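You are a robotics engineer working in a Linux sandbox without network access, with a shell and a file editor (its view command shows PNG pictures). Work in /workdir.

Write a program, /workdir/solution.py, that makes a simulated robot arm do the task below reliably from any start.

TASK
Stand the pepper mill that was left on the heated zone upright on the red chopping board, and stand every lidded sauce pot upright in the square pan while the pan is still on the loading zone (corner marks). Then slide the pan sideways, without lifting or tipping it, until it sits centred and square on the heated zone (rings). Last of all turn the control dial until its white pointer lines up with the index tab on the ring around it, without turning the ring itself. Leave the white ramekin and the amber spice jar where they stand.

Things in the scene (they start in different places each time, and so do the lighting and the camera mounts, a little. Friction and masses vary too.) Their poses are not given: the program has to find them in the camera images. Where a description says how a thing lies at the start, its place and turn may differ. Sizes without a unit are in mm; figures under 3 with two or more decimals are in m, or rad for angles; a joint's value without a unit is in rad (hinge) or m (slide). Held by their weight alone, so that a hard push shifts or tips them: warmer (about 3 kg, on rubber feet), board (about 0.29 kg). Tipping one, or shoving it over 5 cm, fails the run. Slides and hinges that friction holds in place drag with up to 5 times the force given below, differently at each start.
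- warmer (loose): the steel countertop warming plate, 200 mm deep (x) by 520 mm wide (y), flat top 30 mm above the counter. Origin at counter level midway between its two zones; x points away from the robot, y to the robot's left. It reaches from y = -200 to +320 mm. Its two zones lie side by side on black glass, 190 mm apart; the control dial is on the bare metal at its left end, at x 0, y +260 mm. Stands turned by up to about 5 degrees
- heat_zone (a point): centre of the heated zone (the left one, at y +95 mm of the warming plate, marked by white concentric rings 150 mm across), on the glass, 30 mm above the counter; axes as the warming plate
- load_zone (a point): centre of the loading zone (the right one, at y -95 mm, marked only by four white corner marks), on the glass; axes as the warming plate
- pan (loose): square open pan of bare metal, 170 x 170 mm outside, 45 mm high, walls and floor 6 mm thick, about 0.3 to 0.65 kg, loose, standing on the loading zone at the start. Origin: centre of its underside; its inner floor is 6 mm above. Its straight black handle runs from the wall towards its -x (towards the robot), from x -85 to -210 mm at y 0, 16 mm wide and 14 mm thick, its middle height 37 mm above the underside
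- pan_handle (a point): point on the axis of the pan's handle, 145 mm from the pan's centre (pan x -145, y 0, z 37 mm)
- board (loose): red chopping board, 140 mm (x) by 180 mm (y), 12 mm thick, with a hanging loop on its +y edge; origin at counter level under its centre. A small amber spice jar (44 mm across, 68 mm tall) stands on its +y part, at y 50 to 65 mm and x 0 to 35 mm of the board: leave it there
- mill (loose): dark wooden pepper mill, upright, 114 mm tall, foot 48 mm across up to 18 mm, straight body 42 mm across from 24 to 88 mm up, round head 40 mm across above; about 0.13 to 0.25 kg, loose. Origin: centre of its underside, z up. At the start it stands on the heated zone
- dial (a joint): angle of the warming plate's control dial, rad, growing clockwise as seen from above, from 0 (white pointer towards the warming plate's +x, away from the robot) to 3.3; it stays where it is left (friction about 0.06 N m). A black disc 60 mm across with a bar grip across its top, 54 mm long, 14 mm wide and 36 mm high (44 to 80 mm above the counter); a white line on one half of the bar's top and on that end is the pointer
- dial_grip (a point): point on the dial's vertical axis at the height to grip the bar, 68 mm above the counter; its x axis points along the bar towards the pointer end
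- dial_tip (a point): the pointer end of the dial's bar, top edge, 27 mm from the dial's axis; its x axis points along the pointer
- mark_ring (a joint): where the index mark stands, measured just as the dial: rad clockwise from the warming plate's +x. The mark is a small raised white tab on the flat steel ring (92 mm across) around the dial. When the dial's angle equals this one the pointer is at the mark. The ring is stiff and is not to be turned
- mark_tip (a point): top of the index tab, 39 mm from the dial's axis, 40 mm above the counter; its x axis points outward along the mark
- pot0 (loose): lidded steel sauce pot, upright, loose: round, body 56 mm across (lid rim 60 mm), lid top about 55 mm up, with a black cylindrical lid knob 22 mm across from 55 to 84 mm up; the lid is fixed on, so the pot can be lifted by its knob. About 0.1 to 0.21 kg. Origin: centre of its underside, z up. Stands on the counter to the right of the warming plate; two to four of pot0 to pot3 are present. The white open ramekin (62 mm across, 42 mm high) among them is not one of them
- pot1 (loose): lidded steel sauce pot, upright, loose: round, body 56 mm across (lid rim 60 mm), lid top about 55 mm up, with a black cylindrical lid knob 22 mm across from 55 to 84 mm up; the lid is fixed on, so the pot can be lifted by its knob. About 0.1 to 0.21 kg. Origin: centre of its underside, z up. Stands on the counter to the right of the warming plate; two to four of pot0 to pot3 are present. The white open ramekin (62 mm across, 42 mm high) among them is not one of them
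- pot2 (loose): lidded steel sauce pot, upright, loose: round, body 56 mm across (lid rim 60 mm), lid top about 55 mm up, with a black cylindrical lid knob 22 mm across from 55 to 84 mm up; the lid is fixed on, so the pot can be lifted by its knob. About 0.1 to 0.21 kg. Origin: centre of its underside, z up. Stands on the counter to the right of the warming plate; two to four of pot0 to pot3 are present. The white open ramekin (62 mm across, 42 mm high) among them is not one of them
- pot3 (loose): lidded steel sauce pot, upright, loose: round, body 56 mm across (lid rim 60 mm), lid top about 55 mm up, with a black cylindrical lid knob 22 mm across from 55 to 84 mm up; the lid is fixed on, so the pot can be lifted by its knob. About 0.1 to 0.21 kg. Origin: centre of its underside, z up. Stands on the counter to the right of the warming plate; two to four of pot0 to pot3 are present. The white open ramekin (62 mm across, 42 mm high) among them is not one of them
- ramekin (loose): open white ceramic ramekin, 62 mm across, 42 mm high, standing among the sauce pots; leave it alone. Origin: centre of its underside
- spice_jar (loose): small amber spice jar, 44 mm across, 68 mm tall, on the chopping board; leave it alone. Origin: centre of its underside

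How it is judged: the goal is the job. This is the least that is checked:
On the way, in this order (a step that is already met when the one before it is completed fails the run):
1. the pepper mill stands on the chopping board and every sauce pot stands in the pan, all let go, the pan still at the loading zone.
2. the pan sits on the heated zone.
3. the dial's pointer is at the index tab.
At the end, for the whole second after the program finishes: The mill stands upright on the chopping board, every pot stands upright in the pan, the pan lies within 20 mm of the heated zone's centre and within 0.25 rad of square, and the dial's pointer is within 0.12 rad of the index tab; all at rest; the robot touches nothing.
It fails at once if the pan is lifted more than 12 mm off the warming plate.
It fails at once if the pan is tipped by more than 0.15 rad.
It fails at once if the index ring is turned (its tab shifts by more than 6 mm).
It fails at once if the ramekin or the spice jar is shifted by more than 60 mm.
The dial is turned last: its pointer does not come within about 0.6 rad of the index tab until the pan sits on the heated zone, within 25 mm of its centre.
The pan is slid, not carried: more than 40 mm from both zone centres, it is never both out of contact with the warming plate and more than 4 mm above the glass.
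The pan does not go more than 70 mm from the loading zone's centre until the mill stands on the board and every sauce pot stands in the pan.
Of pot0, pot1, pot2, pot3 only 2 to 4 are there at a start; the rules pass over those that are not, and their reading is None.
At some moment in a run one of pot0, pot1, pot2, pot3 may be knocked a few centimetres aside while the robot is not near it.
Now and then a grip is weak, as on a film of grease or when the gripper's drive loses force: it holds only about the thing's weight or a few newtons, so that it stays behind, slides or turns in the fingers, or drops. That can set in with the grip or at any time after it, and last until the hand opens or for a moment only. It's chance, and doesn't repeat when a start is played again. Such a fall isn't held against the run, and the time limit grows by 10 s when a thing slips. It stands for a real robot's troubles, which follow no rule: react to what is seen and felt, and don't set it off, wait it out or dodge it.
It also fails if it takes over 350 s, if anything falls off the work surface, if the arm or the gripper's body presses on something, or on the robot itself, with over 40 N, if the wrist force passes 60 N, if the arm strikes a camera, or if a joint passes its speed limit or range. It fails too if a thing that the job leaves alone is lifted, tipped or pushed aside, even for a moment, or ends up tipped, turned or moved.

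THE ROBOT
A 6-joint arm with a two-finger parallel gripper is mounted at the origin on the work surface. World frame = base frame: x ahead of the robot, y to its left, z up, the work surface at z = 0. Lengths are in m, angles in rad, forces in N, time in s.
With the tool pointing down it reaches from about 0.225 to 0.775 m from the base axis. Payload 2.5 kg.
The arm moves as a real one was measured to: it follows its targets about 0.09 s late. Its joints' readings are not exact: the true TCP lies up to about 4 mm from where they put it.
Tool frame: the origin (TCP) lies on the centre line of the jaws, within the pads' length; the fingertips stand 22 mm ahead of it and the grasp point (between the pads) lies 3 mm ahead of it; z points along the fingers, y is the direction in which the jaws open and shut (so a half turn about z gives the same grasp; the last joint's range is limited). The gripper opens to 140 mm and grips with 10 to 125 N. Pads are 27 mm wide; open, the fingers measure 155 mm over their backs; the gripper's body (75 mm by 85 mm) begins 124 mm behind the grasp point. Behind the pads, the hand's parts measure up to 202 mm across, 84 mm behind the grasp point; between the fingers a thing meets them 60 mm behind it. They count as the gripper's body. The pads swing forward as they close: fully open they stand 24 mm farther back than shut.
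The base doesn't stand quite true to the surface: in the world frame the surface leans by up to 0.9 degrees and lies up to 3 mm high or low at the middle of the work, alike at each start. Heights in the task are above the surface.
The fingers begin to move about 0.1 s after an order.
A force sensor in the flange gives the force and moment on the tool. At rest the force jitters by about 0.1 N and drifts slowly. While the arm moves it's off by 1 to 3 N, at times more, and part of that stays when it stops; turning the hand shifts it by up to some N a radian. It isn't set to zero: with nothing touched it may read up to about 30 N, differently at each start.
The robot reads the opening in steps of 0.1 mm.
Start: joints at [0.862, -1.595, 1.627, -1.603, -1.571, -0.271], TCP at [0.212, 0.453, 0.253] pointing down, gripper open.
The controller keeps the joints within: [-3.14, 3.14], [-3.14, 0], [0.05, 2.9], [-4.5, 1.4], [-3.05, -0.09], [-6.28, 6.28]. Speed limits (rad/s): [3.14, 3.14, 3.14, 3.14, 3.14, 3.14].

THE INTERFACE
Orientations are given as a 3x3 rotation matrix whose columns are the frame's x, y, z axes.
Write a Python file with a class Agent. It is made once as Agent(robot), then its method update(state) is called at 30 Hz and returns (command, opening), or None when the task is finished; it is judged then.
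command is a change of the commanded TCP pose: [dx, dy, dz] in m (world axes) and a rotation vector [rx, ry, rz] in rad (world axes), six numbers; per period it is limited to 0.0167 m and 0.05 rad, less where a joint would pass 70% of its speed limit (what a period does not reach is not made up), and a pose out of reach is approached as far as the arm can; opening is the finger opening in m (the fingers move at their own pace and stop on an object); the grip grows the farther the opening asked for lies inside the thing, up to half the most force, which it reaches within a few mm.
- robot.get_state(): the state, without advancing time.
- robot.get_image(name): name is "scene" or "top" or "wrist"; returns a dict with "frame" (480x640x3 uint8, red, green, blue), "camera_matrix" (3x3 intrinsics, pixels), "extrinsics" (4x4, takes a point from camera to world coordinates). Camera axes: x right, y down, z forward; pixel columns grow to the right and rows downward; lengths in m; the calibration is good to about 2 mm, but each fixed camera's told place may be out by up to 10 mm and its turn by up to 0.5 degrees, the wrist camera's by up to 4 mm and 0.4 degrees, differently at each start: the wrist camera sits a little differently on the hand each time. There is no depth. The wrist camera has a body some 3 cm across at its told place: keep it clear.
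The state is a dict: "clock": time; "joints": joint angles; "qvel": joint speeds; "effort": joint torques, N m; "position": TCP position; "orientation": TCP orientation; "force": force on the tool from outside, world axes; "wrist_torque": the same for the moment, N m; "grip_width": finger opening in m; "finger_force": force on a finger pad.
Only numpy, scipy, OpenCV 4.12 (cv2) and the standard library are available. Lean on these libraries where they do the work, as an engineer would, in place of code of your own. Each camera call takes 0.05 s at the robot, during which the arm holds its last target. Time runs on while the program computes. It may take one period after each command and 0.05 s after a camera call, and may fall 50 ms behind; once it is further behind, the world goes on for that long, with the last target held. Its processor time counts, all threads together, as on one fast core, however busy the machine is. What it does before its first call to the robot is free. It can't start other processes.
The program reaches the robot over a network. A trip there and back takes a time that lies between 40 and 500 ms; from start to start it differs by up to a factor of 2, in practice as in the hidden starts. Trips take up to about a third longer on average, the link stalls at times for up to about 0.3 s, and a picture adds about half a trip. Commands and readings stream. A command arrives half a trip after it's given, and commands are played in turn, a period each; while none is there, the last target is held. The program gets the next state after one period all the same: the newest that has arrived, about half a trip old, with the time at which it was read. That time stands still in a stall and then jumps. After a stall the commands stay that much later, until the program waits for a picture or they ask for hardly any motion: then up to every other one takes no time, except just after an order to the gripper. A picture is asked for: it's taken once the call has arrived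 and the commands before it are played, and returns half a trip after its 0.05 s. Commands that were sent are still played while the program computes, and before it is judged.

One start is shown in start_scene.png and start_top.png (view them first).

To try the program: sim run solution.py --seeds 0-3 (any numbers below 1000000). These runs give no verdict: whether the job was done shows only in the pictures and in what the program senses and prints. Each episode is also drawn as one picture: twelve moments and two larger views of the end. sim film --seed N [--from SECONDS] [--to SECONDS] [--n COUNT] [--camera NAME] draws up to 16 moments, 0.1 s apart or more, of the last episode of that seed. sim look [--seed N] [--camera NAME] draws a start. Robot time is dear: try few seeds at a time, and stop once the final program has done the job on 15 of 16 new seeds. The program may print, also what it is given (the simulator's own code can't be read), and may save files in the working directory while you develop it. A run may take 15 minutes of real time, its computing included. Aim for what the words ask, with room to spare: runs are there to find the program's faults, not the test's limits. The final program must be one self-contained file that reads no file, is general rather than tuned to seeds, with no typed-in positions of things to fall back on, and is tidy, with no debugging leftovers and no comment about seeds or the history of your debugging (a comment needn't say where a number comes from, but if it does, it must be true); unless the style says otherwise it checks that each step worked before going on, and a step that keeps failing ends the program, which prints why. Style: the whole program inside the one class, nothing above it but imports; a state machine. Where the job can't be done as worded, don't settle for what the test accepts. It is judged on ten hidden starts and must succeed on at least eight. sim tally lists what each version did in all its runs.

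View /workdir/start_scene.png

View /workdir/start_top.png

```bash
cd /workdir; ls -la; sim --help; sim run --help; sim look --help; sim film --help; nproc; python3 -V
```

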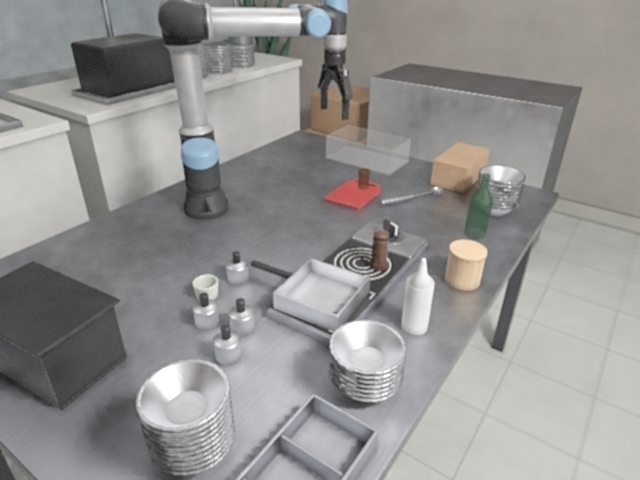

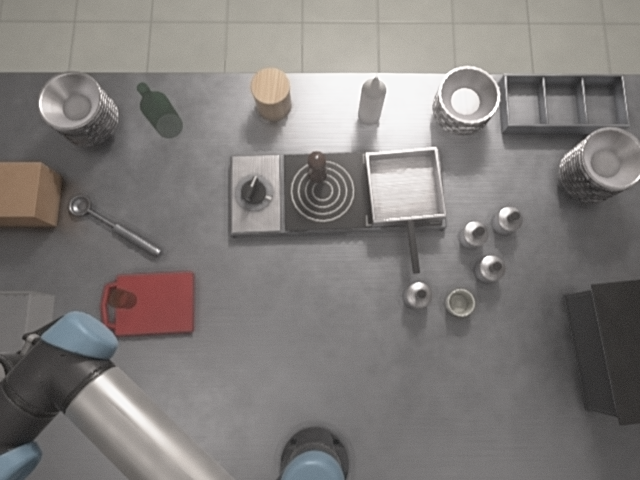

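```text
total 772
drwxr-xr-x  3 agent agent   4096 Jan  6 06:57 .
drwxr-xr-x 23 root  root    4096 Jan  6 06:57 ..
drwxr-xr-x  2 agent agent   4096 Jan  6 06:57 pics
-rw-r--r--  1 agent agent 386245 Jan  1  1970 start_scene.png
-rw-r--r--  1 agent agent 385277 Jan  1  1970 start_top.png
usage: sim [-h] {run,look,film,tally} ...

positional arguments:
  {run,look,film,tally}

options:
  -h, --help            show this help message and exit
usage: sim run [-h] [--seeds SEEDS] [--film] program

positional arguments:
  program

options:
  -h, --help     show this help message and exit
  --seeds SEEDS
  --film
usage: sim look [-h] [--seed SEED] [--camera CAMERA]

options:
  -h, --help       show this help message and exit
  --seed SEED
  --camera CAMERA
usage: sim film [-h] [--seed SEED] [--from START] [--to STOP] [--n N]
                [--camera CAMERA]

options:
  -h, --help       show this help message and exit
  --seed SEED
  --from START
  --to STOP
  --n N
  --camera CAMERA
4
Python 3.13.15
```

```bash
cd /workdir; for s in 1 2 3 4 5 6; do sim look --seed $s --camera top; done; sim look --seed 1 --camera wrist; ls pics; python3 -c "import scipy,numpy,cv2;print(scipy.__version__,numpy.__version__,cv2.__version__)"; pip list 2>/dev/null
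```

```text
picture: /workdir/pics/look_1.png
picture: /workdir/pics/look_2.png
picture: /workdir/pics/look_3.png
picture: /workdir/pics/look_4.png
picture: /workdir/pics/look_5.png
picture: /workdir/pics/look_6.png
picture: /workdir/pics/look_7.png
look_1.png
look_2.png
look_3.png
look_4.png
look_5.png
look_6.png
look_7.png
1.16.1 2.3.5 4.12.0
```

```bash
cd /workdir; python3 -c "
import cv2,numpy as np
I=[cv2.imread(f'pics/look_{i}.png') for i in range(1,8)]
print([i.shape for i in I])
cv2.imwrite('m.png',np.vstack([np.hstack(I[0:3]),np.hstack(I[3:6])]))"
```

View /workdir/m.png

View /workdir/pics/look_7.png

```text
[(480, 640, 3), (480, 640, 3), (480, 640, 3), (480, 640, 3), (480, 640, 3), (480, 640, 3), (480, 640, 3)]
```

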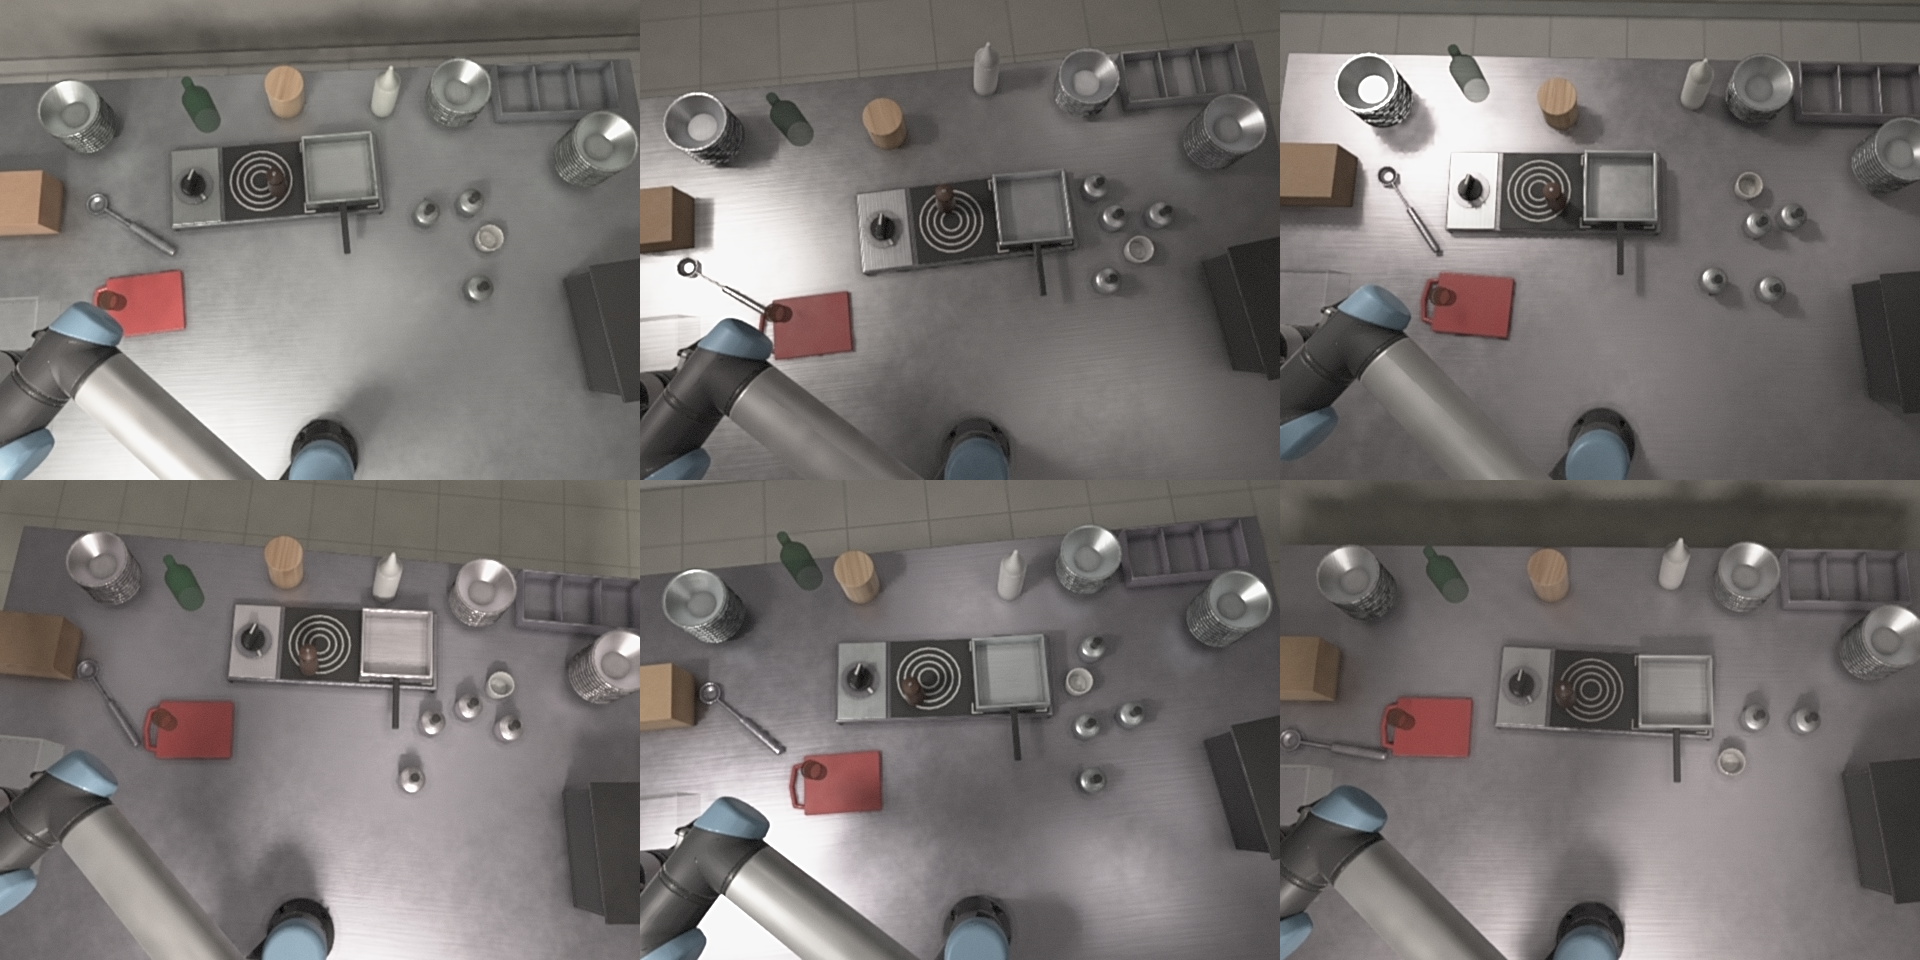

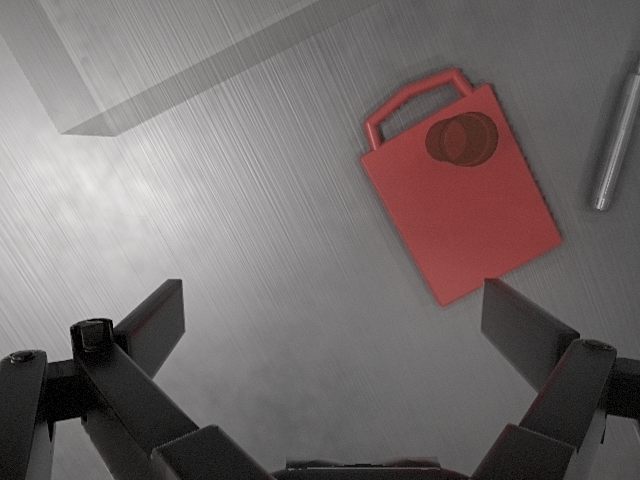

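```bash
cd /workdir; mkdir -p d; cat > probe0.py <<'E'
import numpy as np, pickle
np.set_printoptions(precision=4,suppress=True)
class Agent:
    def __init__(s,r):
        s.r=r; s.g=s.run()
    def run(s):
        st=s.r.get_state(); print(st)
        for n in ('scene','top','wrist'):
            im=s.r.get_image(n); print(n,im.keys(),im['camera_matrix'],im['extrinsics'], s.r.get_state()['clock'])
        T=np.eye(4);T[:3,:3]=st['orientation'];T[:3,3]=st['position']
        print(np.linalg.inv(T)@im['extrinsics'])
        for i in range(60):
            yield [0,0,0.003 if i<20 else 0,0,0,0],0.14 if i<20 else 0.05
            print(i,s.s['clock'],s.s['position'],s.s['grip_width'],s.s['force'],s.s['finger_force'])
    def update(s,st):
        s.s=st
        return next(s.g,None)
E
time sim run probe0.py --seeds 1
```

```text
seed 1: ran (4.66 s)
  peaks (forces smoothed over 0.04 s; joint_speed as a share of its limit): {'wrist_N': 1.1, 'joint_speed': 0.08}
  printed:
    {'clock': 0.0, 'joints': array([ 0.8617, -1.5945,  1.6272, -1.6035, -1.5708, -0.2713]), 'qvel': array([-0.0007,  0.0003, -0.002 , -0.0002,  0.0029,  0.0025]), 'effort': array([  0.0994, -23.0114, -23.6893,  -2.6312,  -0.0164,   0.0057]), 'position': array([0.212 , 0.4529, 0.2532]), 'orientation': array([[ 0.424 ,  0.9057,  0.    ],
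           [ 0.9057, -0.424 ,  0.    ],
           [ 0.    ,  0.    , -1.    ]]), 'force': array([ 0.62  , -4.9482, -2.1156]), 'wrist_torque': array([-0.0398,  0.0281, -0.0589]), 'finger_force': 0.0, 'grip_width': 0.139992}
    scene dict_keys(['frame', 'camera_matrix', 'extrinsics']) [[485.4937   0.     318.2807]
     [  0.     485.4937 232.8956]
     [  0.       0.       1.    ]] [[ 0.8322  0.2786 -0.4793  1.1381]
     [ 0.5541 -0.3869  0.7371 -1.031 ]
     [ 0.0199 -0.879  -0.4763  0.7282]
     [ 0.      0.      0.      1.    ]] 0.2833
    top dict_keys(['frame', 'camera_matrix', 'extrinsics']) [[507.2546   0.     326.4081]
     [  0.     507.2546 234.8592]
     [  0.       0.       1.    ]] [[-0.0402 -0.9757  0.2156  0.2276]
     [-0.9989  0.0446  0.0153 -0.0308]
     [-0.0245 -0.2147 -0.9764  1.2146]
     [ 0.      0.      0.      1.    ]] 0.6833
    wrist dict_keys(['frame', 'camera_matrix', 'extrinsics']) [[444.7535   0.     310.5911]
     [  0.     444.7535 245.1783]
     [  0.       0.       1.    ]] [[ 0.906  -0.4136 -0.0899  0.2312]
     [-0.4233 -0.8856 -0.1911  0.5222]
     [-0.0006  0.2112 -0.9774  0.4557]
     [ 0.      0.      0.      1.    ]] 1.1167
    [[ 0.0008 -0.9774 -0.2112  0.0709]
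     [ 1.      0.0009 -0.0004 -0.012 ]
     [ 0.0006 -0.2112  0.9774 -0.2025]
     [ 0.      0.      0.      1.    ]]
    0 1.15 [0.212  0.4529 0.2532] 0.139992 [ 0.6228 -4.8593 -2.0957] 0.0
    1 1.1833 [0.212  0.4529 0.2532] 0.139992 [ 0.585  -4.8037 -1.9902] 0.0
    2 1.1833 [0.212  0.4529 0.2532] 0.139992 [ 0.585  -4.8037 -1.9902] 0.0
    3 1.2083 [0.212  0.4529 0.2532] 0.139992 [ 0.6784 -4.9554 -2.3047] 0.0
    4 1.2417 [0.212  0.4529 0.2532] 0.139992 [ 0.6533 -4.9545 -2.0539] 0.0
    5 1.3167 [0.212  0.4529 0.2532] 0.139992 [ 0.5757 -5.0155 -2.1359] 0.0
    6 1.35 [0.212  0.4529 0.2532] 0.139992 [ 0.6439 -5.0697 -2.1483] 0.0
    7 1.3833 [0.212  0.4529 0.2532] 0.139992 [ 0.7242 -4.7552 -2.3053] 0.0
    8 1.4167 [0.2119 0.4527 0.2536] 0.139992 [ 0.8061 -4.8759 -3.8539] 0.0
    9 1.4333 [0.2118 0.4527 0.2542] 0.139992 [ 1.1962 -4.3801 -4.1137] 0.0
    10 1.4667 [0.2118 0.4527 0.2562] 0.139992 [ 0.8893 -4.5026 -3.6028] 0.0
    11 1.5167 [0.2119 0.4528 0.2602] 0.139992 [ 0.6694 -5.0695 -2.2884] 0.0
    12 1.55 [0.212  0.4528 0.263 ] 0.139992 [ 1.1188 -4.3087 -2.3713] 0.0
    13 1.575 [0.212  0.4529 0.265 ] 0.139992 [ 0.906  -4.238  -3.1291] 0.0
    14 1.6083 [0.212  0.4528 0.2678] 0.139992 [ 0.6187 -3.9757 -3.2929] 0.0
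    15 1.6417 [0.212  0.4528 0.2707] 0.139992 [ 0.3982 -3.9396 -2.6436] 0.0
    16 1.6833 [0.212  0.4529 0.2745] 0.139992 [ 0.589  -4.7969 -2.7468] 0.0
    17 1.7167 [0.212  0.4529 0.2775] 0.139992 [ 0.4977 -4.9203 -2.6146] 0.0
    18 1.7333 [0.212  0.4529 0.279 ] 0.139992 [ 0.7245 -4.3044 -2.5415] 0.0
    19 1.7667 [0.212  0.4529 0.282 ] 0.139992 [ 0.3847 -4.6291 -2.6699] 0.0
    20 1.8 [0.212  0.4529 0.285 ] 0.139992 [ 0.2082 -4.3307 -2.274 ] 0.0
    21 1.8333 [0.212  0.4529 0.288 ] 0.139992 [ 0.3565 -4.7701 -2.0974] 0.0
    22 1.8667 [0.212  0.4529 0.291 ] 0.139992 [ 0.4703 -4.5023 -1.6185] 0.0
    23 1.8917 [0.212  0.4529 0.2932] 0.139992 [ 0.7781 -4.8703 -2.0687] 0.0
    24 1.9167 [0.212  0.4529 0.2955] 0.139992 [ 0.7863 -4.9199 -2.0885] 0.0
    25 1.95 [0.212  0.4529 0.2985] 0.139992 [ 1.3493 -4.3264 -2.6119] 0.0
    26 2.0167 [0.212  0.4529 0.3045] 0.139992 [ 0.6049 -4.4818 -2.6567] 0.0
    27 2.05 [0.212  0.4529 0.3075] 0.139992 [ 0.851  -4.5319 -2.5373] 0.0
    28 2.0833 [0.212  0.4529 0.3102] 0.139992 [ 1.0441 -4.3449 -1.5495] 0.0
    29 2.1167 [0.2121 0.453  0.312 ] 0.139992 [ 0.7209 -4.8888 -1.4812] 0.0
    30 2.1333 [0.2121 0.453  0.3125] 0.139992 [ 0.3504 -4.6015 -1.6912] 0.0
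    31 2.1583 [0.2121 0.453  0.313 ] 0.136002 [ 0.596  -4.8025 -2.7087] 0.0
    32 2.1917 [0.2121 0.4529 0.3132] 0.128022 [ 0.5719 -4.6347 -3.0698] 0.0
    33 2.225 [0.212  0.4529 0.3132] 0.1197 [ 0.867  -4.6301 -3.034 ] 0.0
    34 2.2583 [0.212  0.4529 0.3132] 0.111378 [ 0.6404 -4.6165 -2.9976] 0.0
    35 2.3167 [0.212  0.4529 0.3132] 0.09678600000000001 [ 0.7059 -4.526  -3.0547] 0.0
    36 2.35 [0.212  0.4529 0.3132] 0.088464 [ 0.6221 -4.7369 -3.1366] 0.0
    37 2.3833 [0.212  0.4529 0.3132] 0.080142 [ 0.7095 -4.7384 -3.1096] 0.0
    38 2.4167 [0.212  0.4529 0.3132] 0.07182000000000001 [ 0.6184 -4.6706 -3.045 ] 0.0
    39 2.45 [0.212  0.4529 0.3132] 0.063498 [ 0.5954 -4.6041 -3.0016] 0.0
    40 2.4833 [0.212  0.4529 0.3132] 0.055176 [ 0.4939 -4.5096 -3.1592] 0.0
    41 2.5167 [0.212  0.4529 0.3132] 0.050502000000000005 [ 0.454  -4.8166 -2.986 ] 0.0
    42 2.525 [0.212  0.4529 0.3132] 0.050274000000000006 [ 0.6965 -4.7138 -2.995 ] 0.0
    43 2.5417 [0.212  0.4528 0.3132] 0.050046 [ 0.5436 -4.5603 -2.976 ] 0.0
    44 2.575 [0.212  0.4529 0.3132] 0.050046 [ 0.5745 -4.676  -2.836 ] 0.0
    45 2.6083 [0.212  0.4529 0.3132] 0.050046 [ 0.5281 -4.5144 -2.9649] 0.0
    46 2.625 [0.212  0.4529 0.3132] 0.050046 [ 0.4458 -4.607  -3.0269] 0.0
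    47 2.6583 [0.212  0.4528 0.3132] 0.050046 [ 0.5223 -4.7787 -2.9539] 0.0
    48 2.75 [0.212  0.4529 0.3132] 0.050046 [ 0.7087 -4.7349 -2.9147] 0.0
    49 2.7833 [0.212  0.4529 0.3132] 0.050046 [ 0.6385 -4.5609 -2.7859] 0.0
    50 2.8167 [0.212  0.4529 0.3132] 0.050046 [ 0.4298 -4.7653 -2.8442] 0.0
    51 2.85 [0.212  0.4529 0.3132] 0.050046 [ 0.7024 -4.6411 -2.7704] 0.0
    52 2.8833 [0.212  0.4529 0.3132] 0.050046 [ 0.3592 -4.6135 -2.8453] 0.0
    53 2.9167 [0.212  0.4528 0.3132] 0.050046 [ 0.6448 -4.5314 -2.7924] 0.0
    54 2.9333 [0.212  0.4529 0.3132] 0.050046 [ 0.4388 -4.7072 -2.8184] 0.0
    55 2.9667 [0.212  0.4529 0.3132] 0.050046 [ 0.5552 -4.6269 -2.8889] 0.0
    56 3.0167 [0.212  0.4529 0.3132] 0.050046 [ 0.6166 -4.5382 -2.9787] 0.0
    57 3.05 [0.212  0.4529 0.3132] 0.050046 [ 0.5415 -4.6707 -2.8556] 0.0
    58 3.0833 [0.212  0.4529 0.3132] 0.050046 [ 0.721  -4.7909 -2.8702] 0.0
    59 3.1167 [0.212  0.4529 0.3132] 0.050046 [ 0.6294 -4.6083 -2.8607] 0.0
seed 1 drawn, picture: /workdir/pics/film_1_1.png
1 run

real	0m6.662s
user	0m0.026s
sys	0m0.007s
```

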